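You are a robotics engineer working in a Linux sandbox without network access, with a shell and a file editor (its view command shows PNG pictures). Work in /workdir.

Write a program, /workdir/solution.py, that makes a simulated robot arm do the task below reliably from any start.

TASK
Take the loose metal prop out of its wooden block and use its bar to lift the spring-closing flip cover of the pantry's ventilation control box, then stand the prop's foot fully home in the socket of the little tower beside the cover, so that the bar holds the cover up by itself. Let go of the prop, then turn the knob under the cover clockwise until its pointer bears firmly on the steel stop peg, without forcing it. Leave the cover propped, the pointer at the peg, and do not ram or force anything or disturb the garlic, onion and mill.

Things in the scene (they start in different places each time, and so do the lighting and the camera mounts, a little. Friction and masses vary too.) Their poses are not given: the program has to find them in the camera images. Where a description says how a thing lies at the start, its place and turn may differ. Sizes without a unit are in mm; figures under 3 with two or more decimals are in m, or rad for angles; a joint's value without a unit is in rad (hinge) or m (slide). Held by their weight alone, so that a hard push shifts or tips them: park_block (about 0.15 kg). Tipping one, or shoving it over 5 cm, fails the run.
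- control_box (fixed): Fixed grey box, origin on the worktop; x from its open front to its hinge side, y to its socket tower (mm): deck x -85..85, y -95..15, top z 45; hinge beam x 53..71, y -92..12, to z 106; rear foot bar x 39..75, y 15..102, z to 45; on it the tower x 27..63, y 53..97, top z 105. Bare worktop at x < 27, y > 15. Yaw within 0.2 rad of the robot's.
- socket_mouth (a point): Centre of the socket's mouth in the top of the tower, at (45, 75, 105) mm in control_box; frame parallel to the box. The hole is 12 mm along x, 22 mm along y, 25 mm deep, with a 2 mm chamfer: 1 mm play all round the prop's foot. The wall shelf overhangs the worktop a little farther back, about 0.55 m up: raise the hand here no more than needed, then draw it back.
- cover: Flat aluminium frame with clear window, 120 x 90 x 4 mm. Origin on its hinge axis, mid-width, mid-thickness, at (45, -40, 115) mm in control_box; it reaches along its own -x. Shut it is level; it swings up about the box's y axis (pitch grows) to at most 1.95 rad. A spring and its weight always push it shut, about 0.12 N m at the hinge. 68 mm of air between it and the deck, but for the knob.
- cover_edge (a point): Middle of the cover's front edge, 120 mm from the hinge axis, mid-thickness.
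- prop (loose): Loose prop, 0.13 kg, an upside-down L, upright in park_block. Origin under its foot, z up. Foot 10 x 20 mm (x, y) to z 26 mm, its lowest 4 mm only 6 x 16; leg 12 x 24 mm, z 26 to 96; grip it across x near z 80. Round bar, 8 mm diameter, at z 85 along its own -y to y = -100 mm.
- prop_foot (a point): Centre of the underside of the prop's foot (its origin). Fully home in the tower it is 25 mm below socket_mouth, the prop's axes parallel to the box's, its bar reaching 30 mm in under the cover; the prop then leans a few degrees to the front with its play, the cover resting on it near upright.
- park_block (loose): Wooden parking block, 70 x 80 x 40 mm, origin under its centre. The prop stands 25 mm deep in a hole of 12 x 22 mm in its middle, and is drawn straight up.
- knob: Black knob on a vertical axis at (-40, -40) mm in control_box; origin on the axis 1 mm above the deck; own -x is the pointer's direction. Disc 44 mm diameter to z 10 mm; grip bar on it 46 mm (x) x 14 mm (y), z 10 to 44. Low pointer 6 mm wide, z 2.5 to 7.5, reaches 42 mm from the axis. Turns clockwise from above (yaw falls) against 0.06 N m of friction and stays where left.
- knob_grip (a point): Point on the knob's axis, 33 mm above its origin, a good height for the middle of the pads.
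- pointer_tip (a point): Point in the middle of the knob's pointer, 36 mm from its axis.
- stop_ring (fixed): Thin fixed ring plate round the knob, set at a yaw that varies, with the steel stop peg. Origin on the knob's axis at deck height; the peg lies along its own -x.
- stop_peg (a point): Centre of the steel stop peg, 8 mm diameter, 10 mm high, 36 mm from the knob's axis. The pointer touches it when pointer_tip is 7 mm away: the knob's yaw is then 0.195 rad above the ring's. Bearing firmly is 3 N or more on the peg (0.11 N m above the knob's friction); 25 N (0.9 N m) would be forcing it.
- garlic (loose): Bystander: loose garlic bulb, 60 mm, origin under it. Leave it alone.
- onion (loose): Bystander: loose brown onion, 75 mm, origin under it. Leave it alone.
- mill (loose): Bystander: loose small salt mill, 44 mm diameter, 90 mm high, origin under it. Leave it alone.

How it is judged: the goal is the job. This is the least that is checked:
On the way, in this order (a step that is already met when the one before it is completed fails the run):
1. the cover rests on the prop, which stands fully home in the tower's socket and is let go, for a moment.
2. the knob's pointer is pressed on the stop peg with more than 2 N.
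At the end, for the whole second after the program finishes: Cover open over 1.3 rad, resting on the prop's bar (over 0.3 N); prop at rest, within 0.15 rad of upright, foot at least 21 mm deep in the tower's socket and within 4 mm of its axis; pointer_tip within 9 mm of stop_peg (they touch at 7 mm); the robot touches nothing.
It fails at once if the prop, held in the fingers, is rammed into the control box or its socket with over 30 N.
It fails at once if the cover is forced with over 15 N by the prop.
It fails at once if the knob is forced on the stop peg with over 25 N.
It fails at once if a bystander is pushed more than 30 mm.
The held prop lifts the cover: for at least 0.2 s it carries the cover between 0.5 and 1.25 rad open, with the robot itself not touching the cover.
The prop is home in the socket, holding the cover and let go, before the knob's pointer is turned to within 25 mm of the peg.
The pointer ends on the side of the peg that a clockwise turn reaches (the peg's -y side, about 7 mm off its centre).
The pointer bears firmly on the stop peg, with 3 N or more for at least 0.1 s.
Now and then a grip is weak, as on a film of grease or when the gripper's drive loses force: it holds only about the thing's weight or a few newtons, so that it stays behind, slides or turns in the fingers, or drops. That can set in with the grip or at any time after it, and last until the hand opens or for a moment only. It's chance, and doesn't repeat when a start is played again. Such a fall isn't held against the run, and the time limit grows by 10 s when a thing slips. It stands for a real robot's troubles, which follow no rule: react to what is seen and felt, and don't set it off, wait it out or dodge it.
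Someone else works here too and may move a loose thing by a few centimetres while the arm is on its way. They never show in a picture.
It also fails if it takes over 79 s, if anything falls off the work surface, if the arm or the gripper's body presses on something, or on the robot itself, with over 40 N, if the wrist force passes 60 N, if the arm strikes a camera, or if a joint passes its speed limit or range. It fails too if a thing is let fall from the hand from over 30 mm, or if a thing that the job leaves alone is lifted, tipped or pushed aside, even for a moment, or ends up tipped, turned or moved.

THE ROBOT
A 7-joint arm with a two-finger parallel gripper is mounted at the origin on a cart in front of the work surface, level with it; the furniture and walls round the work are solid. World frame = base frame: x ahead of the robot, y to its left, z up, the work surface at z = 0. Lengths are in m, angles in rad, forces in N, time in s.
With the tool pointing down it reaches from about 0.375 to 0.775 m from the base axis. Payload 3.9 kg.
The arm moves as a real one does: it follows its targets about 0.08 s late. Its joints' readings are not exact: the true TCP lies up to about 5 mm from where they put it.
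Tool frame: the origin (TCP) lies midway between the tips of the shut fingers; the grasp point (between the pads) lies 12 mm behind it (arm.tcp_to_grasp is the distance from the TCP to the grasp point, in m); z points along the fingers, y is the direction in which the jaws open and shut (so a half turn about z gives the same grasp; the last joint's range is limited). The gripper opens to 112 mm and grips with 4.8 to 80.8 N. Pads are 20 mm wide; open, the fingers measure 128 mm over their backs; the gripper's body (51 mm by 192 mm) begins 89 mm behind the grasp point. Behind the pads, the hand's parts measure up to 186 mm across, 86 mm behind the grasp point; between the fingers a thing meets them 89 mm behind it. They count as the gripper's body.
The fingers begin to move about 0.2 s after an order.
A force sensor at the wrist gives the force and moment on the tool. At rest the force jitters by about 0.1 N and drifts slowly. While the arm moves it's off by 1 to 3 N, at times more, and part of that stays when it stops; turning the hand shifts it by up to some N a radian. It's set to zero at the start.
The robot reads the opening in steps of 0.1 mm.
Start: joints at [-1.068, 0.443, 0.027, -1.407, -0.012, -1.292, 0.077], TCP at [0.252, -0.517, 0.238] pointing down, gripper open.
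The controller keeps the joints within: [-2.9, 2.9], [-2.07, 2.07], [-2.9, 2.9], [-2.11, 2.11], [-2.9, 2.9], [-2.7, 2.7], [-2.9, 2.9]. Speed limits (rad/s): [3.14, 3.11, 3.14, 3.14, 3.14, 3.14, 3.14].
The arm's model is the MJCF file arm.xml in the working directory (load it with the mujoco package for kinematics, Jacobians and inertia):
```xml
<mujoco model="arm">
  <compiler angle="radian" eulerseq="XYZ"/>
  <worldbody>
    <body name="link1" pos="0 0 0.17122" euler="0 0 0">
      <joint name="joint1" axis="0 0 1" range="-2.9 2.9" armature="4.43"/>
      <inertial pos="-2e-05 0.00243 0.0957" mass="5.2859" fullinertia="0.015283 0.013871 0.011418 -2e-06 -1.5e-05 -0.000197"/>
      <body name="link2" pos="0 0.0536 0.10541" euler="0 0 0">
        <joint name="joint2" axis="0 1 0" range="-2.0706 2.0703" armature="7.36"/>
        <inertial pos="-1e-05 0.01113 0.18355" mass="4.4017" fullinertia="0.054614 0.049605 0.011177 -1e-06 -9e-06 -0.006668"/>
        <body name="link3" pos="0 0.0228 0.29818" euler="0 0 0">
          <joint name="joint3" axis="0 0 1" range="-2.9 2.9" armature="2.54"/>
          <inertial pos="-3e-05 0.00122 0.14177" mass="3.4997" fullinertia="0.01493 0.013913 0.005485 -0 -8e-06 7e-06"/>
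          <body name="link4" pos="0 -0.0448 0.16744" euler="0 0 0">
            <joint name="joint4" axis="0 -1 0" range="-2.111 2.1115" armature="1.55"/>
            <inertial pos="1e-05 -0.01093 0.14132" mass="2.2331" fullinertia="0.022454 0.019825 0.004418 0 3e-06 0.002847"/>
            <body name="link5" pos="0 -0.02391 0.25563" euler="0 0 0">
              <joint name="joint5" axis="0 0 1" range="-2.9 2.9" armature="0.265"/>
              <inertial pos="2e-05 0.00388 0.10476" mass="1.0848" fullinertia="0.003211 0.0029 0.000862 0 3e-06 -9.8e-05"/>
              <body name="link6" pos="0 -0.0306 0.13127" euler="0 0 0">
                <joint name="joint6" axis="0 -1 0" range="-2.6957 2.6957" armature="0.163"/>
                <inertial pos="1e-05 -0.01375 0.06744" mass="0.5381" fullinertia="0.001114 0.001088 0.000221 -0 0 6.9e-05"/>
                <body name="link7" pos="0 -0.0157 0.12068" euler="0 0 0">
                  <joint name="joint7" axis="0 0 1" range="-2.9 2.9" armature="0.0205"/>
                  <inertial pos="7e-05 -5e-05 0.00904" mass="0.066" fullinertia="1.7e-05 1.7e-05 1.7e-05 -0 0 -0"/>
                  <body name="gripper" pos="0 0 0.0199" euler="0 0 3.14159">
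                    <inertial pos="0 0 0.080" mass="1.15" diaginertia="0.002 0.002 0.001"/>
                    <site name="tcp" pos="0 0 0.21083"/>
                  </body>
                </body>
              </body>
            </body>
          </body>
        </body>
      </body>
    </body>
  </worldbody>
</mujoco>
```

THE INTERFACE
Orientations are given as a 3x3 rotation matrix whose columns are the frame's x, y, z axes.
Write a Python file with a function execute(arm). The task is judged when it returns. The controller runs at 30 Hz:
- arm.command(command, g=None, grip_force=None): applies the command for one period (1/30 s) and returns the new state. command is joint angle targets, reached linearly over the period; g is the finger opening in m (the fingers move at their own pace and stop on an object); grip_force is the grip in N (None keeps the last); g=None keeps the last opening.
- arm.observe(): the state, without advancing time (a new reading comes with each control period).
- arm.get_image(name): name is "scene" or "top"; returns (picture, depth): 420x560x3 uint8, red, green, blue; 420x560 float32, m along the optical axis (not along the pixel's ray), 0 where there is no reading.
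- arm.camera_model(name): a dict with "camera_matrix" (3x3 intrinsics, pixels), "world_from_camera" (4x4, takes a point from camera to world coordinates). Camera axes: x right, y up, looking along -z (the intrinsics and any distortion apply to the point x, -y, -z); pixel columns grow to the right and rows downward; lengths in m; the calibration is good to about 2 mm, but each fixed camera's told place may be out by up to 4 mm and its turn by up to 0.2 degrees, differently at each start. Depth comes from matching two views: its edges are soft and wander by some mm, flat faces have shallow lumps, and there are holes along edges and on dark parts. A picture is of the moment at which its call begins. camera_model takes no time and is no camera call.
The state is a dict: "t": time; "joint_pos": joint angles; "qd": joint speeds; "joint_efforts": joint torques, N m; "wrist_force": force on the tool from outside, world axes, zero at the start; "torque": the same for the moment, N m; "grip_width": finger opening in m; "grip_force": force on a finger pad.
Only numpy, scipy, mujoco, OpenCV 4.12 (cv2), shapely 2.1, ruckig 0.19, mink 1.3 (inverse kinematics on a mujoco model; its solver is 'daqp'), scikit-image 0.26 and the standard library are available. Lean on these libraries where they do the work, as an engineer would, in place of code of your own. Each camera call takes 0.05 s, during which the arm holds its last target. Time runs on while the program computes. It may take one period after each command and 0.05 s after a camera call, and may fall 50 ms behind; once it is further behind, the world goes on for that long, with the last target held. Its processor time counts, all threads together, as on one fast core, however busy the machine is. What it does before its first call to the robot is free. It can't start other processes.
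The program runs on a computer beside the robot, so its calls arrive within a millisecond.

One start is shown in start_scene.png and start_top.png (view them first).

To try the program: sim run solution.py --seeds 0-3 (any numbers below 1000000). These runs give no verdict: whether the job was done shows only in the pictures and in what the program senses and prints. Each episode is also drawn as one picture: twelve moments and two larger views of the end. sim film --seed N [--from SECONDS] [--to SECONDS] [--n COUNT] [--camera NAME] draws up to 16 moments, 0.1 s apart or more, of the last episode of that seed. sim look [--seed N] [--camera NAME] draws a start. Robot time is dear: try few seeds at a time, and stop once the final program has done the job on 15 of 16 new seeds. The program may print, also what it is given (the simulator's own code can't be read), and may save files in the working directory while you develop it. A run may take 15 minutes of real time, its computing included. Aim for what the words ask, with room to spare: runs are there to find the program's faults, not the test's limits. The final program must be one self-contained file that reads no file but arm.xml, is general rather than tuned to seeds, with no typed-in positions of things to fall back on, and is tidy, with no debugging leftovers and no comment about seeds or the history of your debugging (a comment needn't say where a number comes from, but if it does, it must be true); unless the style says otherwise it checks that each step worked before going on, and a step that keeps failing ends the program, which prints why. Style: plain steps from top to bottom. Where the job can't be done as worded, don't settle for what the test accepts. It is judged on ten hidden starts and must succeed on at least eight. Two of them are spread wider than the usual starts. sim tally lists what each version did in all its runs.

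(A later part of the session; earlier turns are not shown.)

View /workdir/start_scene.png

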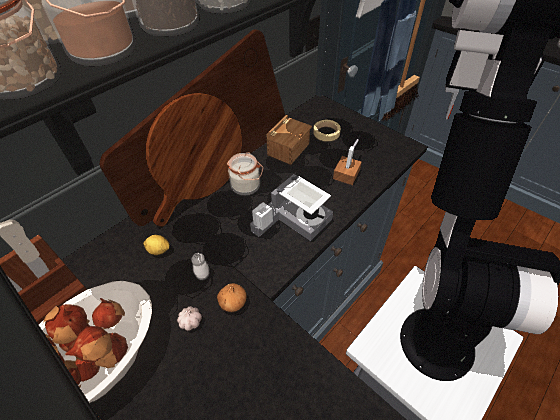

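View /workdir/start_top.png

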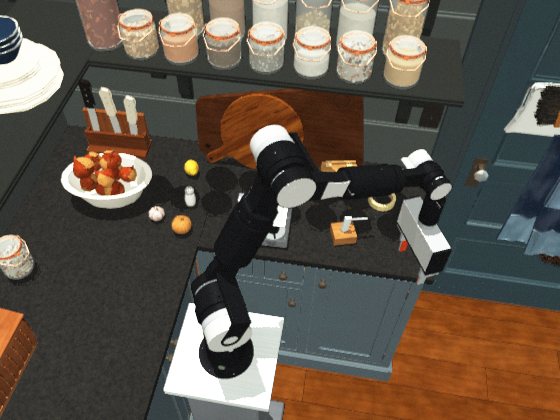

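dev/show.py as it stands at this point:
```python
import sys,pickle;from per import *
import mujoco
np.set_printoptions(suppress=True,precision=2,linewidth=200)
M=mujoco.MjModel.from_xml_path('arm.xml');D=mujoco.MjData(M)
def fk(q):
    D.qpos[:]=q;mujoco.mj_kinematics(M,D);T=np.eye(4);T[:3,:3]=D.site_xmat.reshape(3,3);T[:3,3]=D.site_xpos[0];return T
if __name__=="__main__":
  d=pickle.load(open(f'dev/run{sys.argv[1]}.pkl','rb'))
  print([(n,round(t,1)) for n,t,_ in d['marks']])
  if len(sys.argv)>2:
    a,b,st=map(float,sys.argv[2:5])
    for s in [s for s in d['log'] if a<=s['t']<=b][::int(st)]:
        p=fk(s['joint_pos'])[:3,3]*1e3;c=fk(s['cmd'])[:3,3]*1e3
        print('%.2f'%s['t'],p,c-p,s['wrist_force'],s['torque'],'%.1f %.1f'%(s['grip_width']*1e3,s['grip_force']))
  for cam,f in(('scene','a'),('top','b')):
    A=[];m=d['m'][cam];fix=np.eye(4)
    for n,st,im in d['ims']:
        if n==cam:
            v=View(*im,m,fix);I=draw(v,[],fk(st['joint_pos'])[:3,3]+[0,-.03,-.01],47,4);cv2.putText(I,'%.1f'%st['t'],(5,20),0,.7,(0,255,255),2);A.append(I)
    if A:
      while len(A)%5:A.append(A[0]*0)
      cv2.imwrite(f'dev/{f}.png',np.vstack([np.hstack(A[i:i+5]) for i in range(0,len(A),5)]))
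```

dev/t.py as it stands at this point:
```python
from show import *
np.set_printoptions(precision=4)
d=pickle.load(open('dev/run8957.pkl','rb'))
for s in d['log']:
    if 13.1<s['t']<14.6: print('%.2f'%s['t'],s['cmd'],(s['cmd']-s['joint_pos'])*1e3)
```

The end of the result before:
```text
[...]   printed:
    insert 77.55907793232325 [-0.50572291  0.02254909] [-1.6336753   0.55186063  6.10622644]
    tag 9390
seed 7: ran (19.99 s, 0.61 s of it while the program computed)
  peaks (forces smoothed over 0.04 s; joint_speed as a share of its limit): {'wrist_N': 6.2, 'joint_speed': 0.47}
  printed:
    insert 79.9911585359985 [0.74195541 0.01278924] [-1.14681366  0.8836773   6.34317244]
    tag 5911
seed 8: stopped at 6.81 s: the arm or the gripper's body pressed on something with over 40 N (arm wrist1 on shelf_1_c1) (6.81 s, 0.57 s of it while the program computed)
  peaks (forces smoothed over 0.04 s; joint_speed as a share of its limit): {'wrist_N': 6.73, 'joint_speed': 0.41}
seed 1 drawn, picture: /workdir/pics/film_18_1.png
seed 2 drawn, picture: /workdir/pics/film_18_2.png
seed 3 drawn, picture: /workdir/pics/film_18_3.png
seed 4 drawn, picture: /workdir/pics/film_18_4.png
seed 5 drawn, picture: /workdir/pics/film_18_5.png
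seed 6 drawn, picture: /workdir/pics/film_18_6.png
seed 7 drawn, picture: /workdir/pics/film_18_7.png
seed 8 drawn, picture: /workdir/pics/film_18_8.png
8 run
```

```bash
cd /workdir; ls dev/*.pkl; cat > dev/t.py <<'E'
from show import *
rows=[]
for tag in '1343 0809 3817 5423'.split():
    d=pickle.load(open(f'dev/run{tag}.pkl','rb'));mk={n:(t,x) for n,t,x in d['marks']}
    print(tag,xyy(mk['box'][1]),xyy(mk['prop'][1]))
    for s in [s for s in d['log'] if s['t']>mk['above'][0]+.6][::6]:
        p=fk(s['joint_pos'])[:3,3]*1e3;c=fk(s['cmd'])[:3,3]*1e3
        print('%.2f'%s['t'],p,c-p,s['wrist_force'],s['torque'],'%.1f %.1f'%(s['grip_width']*1e3,s['grip_force']))
    A=[]
    for n,st,im in [d['ims'][i] for i in (4,6,12,16,11,15)]:
        v=View(*im,d['m'][n]);A.append(draw(v,[],fk(st['joint_pos'])[:3,3]+[0,-.02,-.03],26,6))
    rows.append(np.hstack(A))
cv2.imwrite('dev/a.png',np.vstack(rows))
E
python dev/t.py
```

View /workdir/dev/a.png

View /workdir/pics/film_18_8.png

```text
dev/cap0.pkl
dev/cap1.pkl
dev/cap2.pkl
dev/cap3.pkl
dev/cap4.pkl
dev/cap5.pkl
dev/cap6.pkl
dev/cap7.pkl
dev/run0809.pkl
dev/run1343.pkl
dev/run3817.pkl
dev/run4635.pkl
dev/run5423.pkl
dev/run5911.pkl
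dev/run8957.pkl
dev/run9390.pkl
1343 [512.84  27.66   0.17] [ 498.45 -246.4     0.33]
13.92 [545.03 109.21 173.78] [-0.15 -0.17 -0.54] [-4.48  6.17 -1.21] [ 0.02  0.31 -0.05] 11.8 59.7
14.12 [545.06 109.11 173.78] [-0.18 -0.07 -2.13] [-4.54  6.   -0.89] [ 0.03  0.32 -0.04] 11.8 59.7
14.32 [545.47 109.15 171.7 ] [-0.58 -0.11 -1.55] [-4.59  5.76 -1.  ] [-0.03  0.28 -0.04] 11.8 59.7
14.52 [544.99 109.04 169.42] [-0.11 -0.   -0.82] [-4.74  5.85 -1.04] [-0.04  0.29 -0.04] 11.8 59.7
14.72 [544.87 109.03 167.66] [ 0.01  0.01 -0.6 ] [-4.64  5.66 -0.84] [-0.04  0.32 -0.05] 11.8 59.7
14.92 [544.85 109.05 166.08] [ 0.03 -0.01 -0.53] [-4.69  5.91 -0.89] [-0.04  0.32 -0.06] 11.8 59.7
15.12 [544.85 109.07 164.55] [ 0.03 -0.04 -0.51] [-4.9   5.55 -0.88] [-0.05  0.33 -0.07] 11.8 59.7
15.32 [544.84 109.09 163.01] [ 0.04 -0.06 -0.52] [-4.62  5.77 -1.19] [-0.06  0.33 -0.07] 11.8 59.7
15.52 [544.91 108.9  161.48] [-0.03  0.12 -0.52] [-4.59  5.63 -0.87] [-0.06  0.34 -0.08] 11.8 59.7
15.72 [544.94 108.91 160.11] [-0.07  0.1  -0.65] [-5.38  5.77  3.71] [-0.02  0.52 -0.07] 11.8 59.7
15.92 [545.05 108.93 160.  ] [-0.4   0.04 -0.65] [-6.29  5.83  8.61] [-0.05  0.72 -0.07] 11.8 59.7
16.12 [545.03 108.93 159.98] [-0.63 -0.   -0.19] [-6.19  5.82  9.16] [-0.03  0.67 -0.07] 11.8 59.7
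16.32 [545.02 108.92 159.98] [-0.87 -0.03  0.33] [-6.11  5.92  9.39] [-0.03  0.66 -0.06] 11.8 59.7
16.52 [545.03 108.92 159.98] [-1.11 -0.08  0.87] [-6.23  5.77  9.29] [-0.04  0.66 -0.06] 11.8 59.7
16.72 [545.02 108.92 159.98] [-1.36 -0.12  1.4 ] [-6.11  5.91  9.38] [-0.03  0.66 -0.06] 11.8 59.7
16.92 [545.03 108.92 159.98] [-1.63 -0.16  1.94] [-6.15  5.77  9.4 ] [-0.03  0.66 -0.05] 11.8 59.7
17.12 [545.02 108.92 159.98] [-1.88 -0.21  2.47] [-6.11  5.74  9.32] [-0.03  0.66 -0.06] 11.8 59.7
17.32 [545.02 108.92 159.98] [-2.12 -0.25  3.  ] [-6.16  5.82  9.44] [-0.03  0.66 -0.06] 11.8 59.7
17.52 [545.02 108.92 159.98] [-2.38 -0.29  3.53] [-6.09  5.74  9.32] [-0.03  0.65 -0.05] 11.8 59.7
17.72 [544.96 108.9  159.99] [-2.56 -0.31  4.04] [-5.43  6.05  8.8 ] [ 0.03  0.43 -0.06] 11.8 59.7
17.92 [544.88 108.88 160.05] [-2.56 -0.3   4.32] [-4.27  5.91  5.33] [ 0.    0.15 -0.06] 11.8 59.8
18.12 [544.73 108.85 160.03] [-2.4  -0.27  4.04] [-3.75  6.16  5.81] [ 0.09  0.01 -0.06] 11.8 59.8
18.32 [544.72 108.84 160.02] [-2.36 -0.26  3.92] [-3.84  6.23  6.04] [ 0.09 -0.03 -0.05] 11.8 59.8
18.52 [544.72 108.84 160.03] [-2.34 -0.26  3.79] [-3.71  6.2   6.13] [ 0.08 -0.03 -0.06] 11.8 59.8
18.72 [544.72 108.84 160.02] [-2.3  -0.25  3.67] [-3.72  6.32  6.1 ] [ 0.09 -0.03 -0.06] 11.8 59.8
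18.92 [544.72 108.84 160.02] [-2.26 -0.24  3.55] [-3.83  6.12  6.08] [ 0.09 -0.02 -0.06] 11.8 59.8
19.12 [544.72 108.84 160.02] [-2.23 -0.24  3.41] [-3.88  6.27  6.02] [ 0.09 -0.03 -0.05] 11.8 59.8
19.32 [544.72 108.84 160.02] [-2.2  -0.23  3.29] [-3.64  6.2   6.09] [ 0.09 -0.03 -0.05] 11.8 59.8
19.52 [544.72 108.84 160.02] [-2.17 -0.23  3.16] [-3.78  6.09  6.14] [ 0.08 -0.02 -0.06] 11.8 59.8
19.72 [544.72 108.84 160.03] [-2.17 -0.23  3.14] [-3.88  6.28  6.15] [ 0.09 -0.03 -0.06] 11.8 59.8
19.92 [544.72 108.84 160.03] [-2.17 -0.23  3.14] [-3.79  6.19  6.19] [ 0.11 -0.03 -0.06] 11.8 59.8
0809 [480.87  28.1   -0.15] [ 578.57 -248.57    0.01]
14.18 [536.89  95.15 172.59] [-0.1   0.21  0.91] [-2.97  2.16 -1.29] [ 0.12  0.27 -0.1 ] 11.5 59.9
14.38 [536.92  95.07 172.61] [-0.12  0.28 -0.73] [-2.93  2.05 -1.33] [ 0.12  0.28 -0.09] 11.5 59.9
14.57 [537.35  95.04 172.09] [-0.56  0.31 -1.81] [-3.05  1.88 -0.81] [ 0.04  0.27 -0.09] 11.5 59.9
14.78 [537.16  95.02 170.72] [-0.37  0.32 -1.95] [-3.05  1.86 -0.77] [ 0.02  0.27 -0.09] 11.5 59.9
14.97 [537.21  95.06 169.78] [-0.41  0.29 -2.55] [-3.19  1.6  -0.84] [ 0.03  0.29 -0.09] 11.5 59.9
15.18 [537.05  95.04 167.31] [-0.26  0.3  -1.56] [-3.42  2.07 -0.98] [ 0.02  0.29 -0.1 ] 11.5 59.9
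15.38 [536.85  95.02 164.94] [-0.06  0.32 -0.7 ] [-3.2   2.07 -0.73] [ 0.02  0.3  -0.11] 11.5 59.9
15.57 [536.93  95.05 163.34] [-0.14  0.29 -0.55] [-3.06  1.87 -0.38] [-0.01  0.22 -0.11] 11.5 59.9
15.78 [536.94  95.08 161.88] [-0.15  0.26 -0.53] [-2.77  1.85 -0.59] [ 0.    0.19 -0.1 ] 11.5 59.9
15.97 [536.93  95.09 160.42] [-0.14  0.25 -0.51] [-2.68  1.78 -0.5 ] [-0.02  0.16 -0.1 ] 11.5 59.9
16.18 [537.13  95.09 159.75] [-0.37  0.26 -0.75] [-4.09  2.94  5.3 ] [ 0.22  0.51 -0.12] 11.5 59.9
16.38 [537.17  95.1  159.69] [-0.57  0.29 -0.51] [-4.02  3.06  8.8 ] [ 0.26  0.58 -0.13] 11.5 59.9
16.57 [537.16  95.1  159.69] [-0.72  0.36 -0.05] [-4.03  3.14  9.16] [ 0.27  0.57 -0.14] 11.5 59.9
16.77 [537.17  95.1  159.69] [-0.88  0.43  0.42] [-3.97  3.09  8.9 ] [ 0.25  0.56 -0.12] 11.5 59.9
16.98 [537.17  95.1  159.69] [-1.02  0.49  0.87] [-3.96  3.02  9.  ] [ 0.26  0.56 -0.12] 11.5 59.9
17.18 [537.17  95.1  159.69] [-1.15  0.55  1.32] [-4.01  2.98  8.95] [ 0.24  0.56 -0.12] 11.5 59.9
17.38 [537.17  95.1  159.69] [-1.3   0.61  1.76] [-4.05  3.09  9.  ] [ 0.25  0.55 -0.12] 11.5 59.9
17.57 [537.17  95.1  159.69] [-1.44  0.67  2.2 ] [-3.95  3.1   8.91] [ 0.25  0.55 -0.12] 11.5 59.9
17.77 [537.17  95.1  159.69] [-1.57  0.72  2.63] [-3.92  2.94  8.94] [ 0.25  0.55 -0.12] 11.5 59.9
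17.98 [537.17  95.1  159.69] [-1.7   0.77  3.08] [-3.95  2.93  9.07] [ 0.25  0.55 -0.12] 11.5 59.9
18.18 [536.99  95.27 159.7 ] [-1.56  0.62  3.32] [-2.78  1.95  6.79] [ 0.02  0.21 -0.12] 11.5 59.9
18.38 [536.98  95.27 159.69] [-1.55  0.62  3.32] [-2.71  2.09  6.62] [ 0.    0.2  -0.11] 11.5 59.9
18.57 [536.99  95.26 159.7 ] [-1.55  0.62  3.3 ] [-2.79  2.08  6.71] [ 0.01  0.21 -0.11] 11.5 59.9
18.77 [536.98  95.27 159.7 ] [-1.55  0.62  3.29] [-2.83  2.13  6.68] [ 0.01  0.2  -0.1 ] 11.5 59.9
18.98 [536.98  95.27 159.69] [-1.55  0.62  3.28] [-2.75  2.14  6.66] [ 0.01  0.2  -0.11] 11.5 59.9
19.18 [536.99  95.27 159.7 ] [-1.55  0.62  3.26] [-2.91  2.15  6.77] [ 0.01  0.2  -0.12] 11.5 59.9
19.38 [536.98  95.26 159.7 ] [-1.55  0.62  3.26] [-2.74  2.09  6.62] [-0.01  0.2  -0.1 ] 11.5 59.9
19.57 [536.99  95.27 159.7 ] [-1.55  0.62  3.25] [-2.82  2.24  6.63] [ 0.01  0.2  -0.11] 11.5 59.9
19.77 [536.98  95.26 159.69] [-1.55  0.62  3.23] [-2.77  2.14  6.74] [ 0.01  0.2  -0.11] 11.5 59.9
19.98 [536.99  95.26 159.7 ] [-1.55  0.62  3.22] [-2.77  1.98  6.83] [-0.    0.2  -0.11] 11.5 59.9
20.18 [536.99  95.27 159.7 ] [-1.55  0.62  3.22] [-2.81  2.07  6.65] [ 0.    0.2  -0.11] 11.5 59.9
3817 [556.84  27.88   0.02] [ 514.23 -257.36   -0.16]
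13.74 [600.62 103.8  173.77] [-0.08 -0.16 -0.55] [-2.99 -0.99 -1.2 ] [ 0.02  0.3  -0.08] 11.8 59.6
13.94 [600.57 103.55 173.13] [-0.03  0.1  -1.48] [-3.13 -1.07 -0.92] [-0.03  0.3  -0.09] 11.8 59.6
14.14 [601.02 103.61 171.49] [-0.48  0.04 -1.38] [-3.29 -1.1  -0.91] [-0.04  0.29 -0.08] 11.8 59.6
14.34 [600.63 103.54 169.33] [-0.09  0.1  -0.79] [-2.9  -1.05 -1.06] [-0.05  0.3  -0.08] 11.8 59.6
14.54 [600.54 103.55 167.58] [-0.    0.09 -0.61] [-3.24 -1.16 -0.96] [-0.05  0.32 -0.09] 11.8 59.6
14.74 [600.52 103.57 165.96] [ 0.01  0.07 -0.55] [-3.5  -0.91 -0.89] [-0.05  0.34 -0.1 ] 11.8 59.6
14.94 [600.5  103.59 164.38] [ 0.02  0.06 -0.53] [-3.37 -1.16 -0.94] [-0.06  0.33 -0.1 ] 11.8 59.6
15.14 [600.66 103.43 163.74] [-0.25  0.21 -0.81] [-4.74 -0.67  6.69] [ 0.1   0.74 -0.09] 11.8 59.6
15.34 [600.65 103.43 163.65] [-0.54  0.21 -0.49] [-4.71 -0.66  9.32] [ 0.12  0.72 -0.1 ] 11.8 59.6
15.54 [600.62 103.42 163.63] [-0.76  0.21  0.04] [-4.4  -0.66  9.57] [ 0.14  0.66 -0.1 ] 11.8 59.6
15.74 [600.62 103.42 163.63] [-0.98  0.21  0.57] [-4.35 -0.51  9.42] [ 0.13  0.66 -0.1 ] 11.8 59.6
15.94 [600.62 103.42 163.63] [-1.18  0.2   1.1 ] [-4.45 -0.59  9.39] [ 0.13  0.66 -0.08] 11.8 59.6
16.14 [600.62 103.42 163.63] [-1.4   0.2   1.62] [-4.6  -0.63  9.59] [ 0.12  0.66 -0.09] 11.8 59.6
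16.34 [600.62 103.42 163.63] [-1.6   0.2   2.15] [-4.51 -0.57  9.43] [ 0.13  0.65 -0.09] 11.8 59.6
16.54 [600.62 103.42 163.62] [-1.81  0.2   2.69] [-4.52 -0.64  9.59] [ 0.13  0.66 -0.1 ] 11.8 59.6
16.74 [600.63 103.42 163.63] [-2.04  0.19  3.22] [-4.39 -0.64  9.59] [ 0.13  0.65 -0.09] 11.8 59.6
16.94 [600.62 103.42 163.63] [-2.24  0.19  3.76] [-4.58 -0.4   9.5 ] [ 0.12  0.65 -0.09] 11.8 59.6
17.14 [600.62 103.42 163.63] [-2.45  0.18  4.3 ] [-4.51 -0.45  9.38] [ 0.13  0.65 -0.09] 11.8 59.6
17.34 [600.51 103.39 163.63] [-2.41  0.22  4.74] [-3.28 -0.24  8.87] [ 0.2   0.32 -0.1 ] 11.8 59.6
17.54 [600.44 103.38 163.64] [-2.35  0.26  5.11] [-2.69 -0.19  8.45] [ 0.21  0.13 -0.09] 11.8 59.6
17.74 [600.39 103.37 163.64] [-2.29  0.33  5.39] [-2.32  0.17  8.04] [ 0.24 -0.   -0.09] 11.8 59.6
17.94 [599.36 103.12 163.89] [-1.2   0.61  4.67] [-3.   -0.82 -1.21] [ 0.05  0.31 -0.08] 11.8 59.6
18.14 [598.18 102.82 165.18] [-0.01  0.91  1.72] [-2.89 -1.53 -1.45] [ 0.01  0.32 -0.09] 11.8 59.6
18.34 [597.37 102.62 165.39] [ 0.8   1.1  -0.09] [-2.72 -1.12 -0.72] [-0.03  0.31 -0.1 ] 11.8 59.6
18.54 [597.65 102.7  164.63] [ 0.52  1.02 -0.87] [-2.94 -1.44 -0.87] [-0.07  0.33 -0.1 ] 11.8 59.6
18.74 [598.24 102.88 163.89] [-0.07  0.84 -1.7 ] [-3.04 -1.21 -1.02] [-0.05  0.34 -0.1 ] 11.8 59.6
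18.94 [598.57 102.98 163.16] [-0.4   0.74 -2.52] [-2.92 -1.22 -0.72] [-0.07  0.34 -0.1 ] 11.8 59.6
19.14 [598.68 103.46 162.38] [-0.52  0.25 -3.29] [-3.14 -1.42 -0.84] [-0.08  0.36 -0.1 ] 11.8 59.6
19.34 [598.51 103.81 159.71] [-0.35 -0.1  -1.88] [-4.26 -1.24 12.  ] [-0.03  0.6  -0.11] 11.8 59.6
19.54 [598.52 103.82 159.69] [-0.39 -0.11 -1.7 ] [-4.34 -1.36 11.4 ] [-0.08  0.62 -0.1 ] 11.8 59.6
19.74 [598.52 103.82 159.7 ] [-0.39 -0.11 -1.71] [-4.23 -1.38 11.42] [-0.08  0.62 -0.11] 11.8 59.6
5423 [546.81  54.76  -0.08] [ 524.47 -351.32   -0.3 ]
14.18 [597.41 125.91 173.71] [ 0.15  0.09 -0.21] [-2.56 -3.02 -0.99] [-0.1   0.71 -0.14] 11.6 60.1
14.38 [597.4  125.65 173.21] [ 0.16  0.34 -1.29] [-2.49 -3.43 -0.79] [-0.19  0.7  -0.15] 11.6 60.1
14.57 [598.64 125.84 172.12] [-1.08  0.1  -1.75] [-2.38 -3.64 -0.26] [-0.26  0.7  -0.15] 11.6 60.1
14.78 [597.91 125.67 169.8 ] [-0.36  0.27 -0.94] [-2.78 -3.72 -0.42] [-0.27  0.74 -0.16] 11.6 60.1
14.97 [597.64 125.62 168.  ] [-0.08  0.3  -0.64] [-2.82 -3.57 -0.07] [-0.27  0.79 -0.17] 11.6 60.1
15.18 [597.55 125.59 166.52] [-0.01  0.33 -0.6 ] [-3.39 -3.95  2.31] [-0.32  0.91 -0.21] 11.6 60.1
15.38 [597.63 125.58 166.2 ] [-0.25  0.2  -0.74] [-4.26 -4.77  7.54] [-0.48  1.13 -0.21] 11.6 60.1
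15.57 [597.59 125.55 166.11] [-0.43 -0.03 -0.38] [-4.02 -4.74  9.37] [-0.5   1.06 -0.21] 11.6 60.1
15.78 [597.57 125.55 166.1 ] [-0.59 -0.28  0.09] [-3.9  -4.99  9.52] [-0.52  1.04 -0.2 ] 11.6 60.1
15.97 [597.57 125.54 166.09] [-0.73 -0.54  0.61] [-3.78 -4.98  9.72] [-0.51  1.02 -0.2 ] 11.6 60.1
16.18 [597.56 125.54 166.09] [-0.88 -0.8   1.11] [-3.99 -4.98  9.51] [-0.51  1.02 -0.21] 11.6 60.1
16.38 [597.57 125.54 166.09] [-1.02 -1.09  1.59] [-3.95 -4.98  9.51] [-0.52  1.01 -0.21] 11.6 60.1
16.57 [597.57 125.54 166.09] [-1.16 -1.38  2.08] [-3.64 -5.    9.44] [-0.53  0.99 -0.21] 11.6 60.1
16.77 [597.57 125.53 166.09] [-1.28 -1.65  2.55] [-3.78 -4.99  9.37] [-0.53  0.98 -0.21] 11.6 60.1
16.98 [597.57 125.54 166.09] [-1.41 -1.95  3.02] [-3.81 -5.22  9.45] [-0.54  0.98 -0.2 ] 11.6 60.1
17.18 [597.57 125.53 166.09] [-1.53 -2.26  3.49] [-3.71 -5.14  9.46] [-0.56  0.98 -0.21] 11.6 60.1
17.38 [597.57 125.53 166.09] [-1.63 -2.58  3.95] [-3.67 -5.24  9.32] [-0.56  0.96 -0.21] 11.6 60.1
17.57 [597.57 125.53 166.09] [-1.73 -2.91  4.39] [-3.68 -5.36  9.35] [-0.58  0.93 -0.21] 11.6 60.1
17.77 [597.53 125.36 166.08] [-1.75 -3.03  4.8 ] [-3.16 -3.7   8.37] [-0.17  0.82 -0.22] 11.6 60.1
17.98 [597.55 125.24 166.08] [-1.81 -2.91  5.03] [-3.29 -3.36  8.34] [-0.02  0.87 -0.22] 11.6 60.1
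18.18 [597.49 125.22 166.08] [-1.76 -2.88  5.22] [-2.79 -3.14  7.88] [-0.    0.69 -0.2 ] 11.6 60.1
18.38 [597.48 125.22 166.08] [-1.75 -2.88  5.38] [-2.71 -3.12  7.86] [-0.    0.69 -0.2 ] 11.6 60.1
18.57 [597.39 125.2  166.14] [-1.66 -2.86  5.46] [-2.1  -3.33  4.91] [-0.01  0.5  -0.23] 11.6 60.1
18.77 [595.89 124.26 166.81] [-0.15 -1.91  3.81] [-2.78 -3.16 -1.1 ] [-0.05  0.8  -0.18] 11.6 60.1
18.98 [595.32 122.65 167.97] [ 0.43 -0.3   0.98] [-2.73 -3.24 -1.26] [-0.07  0.77 -0.17] 11.6 60.1
19.18 [594.48 121.97 167.62] [ 1.27  0.37 -0.32] [-2.83 -3.11 -0.89] [-0.11  0.76 -0.16] 11.6 60.1
19.38 [595.1  122.   166.82] [ 0.62  0.32 -1.08] [-3.   -3.66 -0.74] [-0.28  0.87 -0.2 ] 11.6 60.1
19.57 [595.65 122.12 166.34] [ 0.01  0.12 -1.75] [-3.91 -4.27  4.5 ] [-0.37  1.12 -0.21] 11.6 60.1
19.77 [595.79 122.09 166.13] [-0.33 -0.   -1.66] [-4.21 -4.36  8.32] [-0.32  1.22 -0.19] 11.6 60.1
19.98 [595.78 122.05 166.09] [-0.38 -0.01 -1.53] [-4.26 -4.25  8.8 ] [-0.28  1.2  -0.19] 11.6 60.1
20.18 [595.78 122.05 166.09] [-0.39 -0.01 -1.53] [-4.23 -4.33  8.87] [-0.29  1.2  -0.18] 11.6 60.1
```

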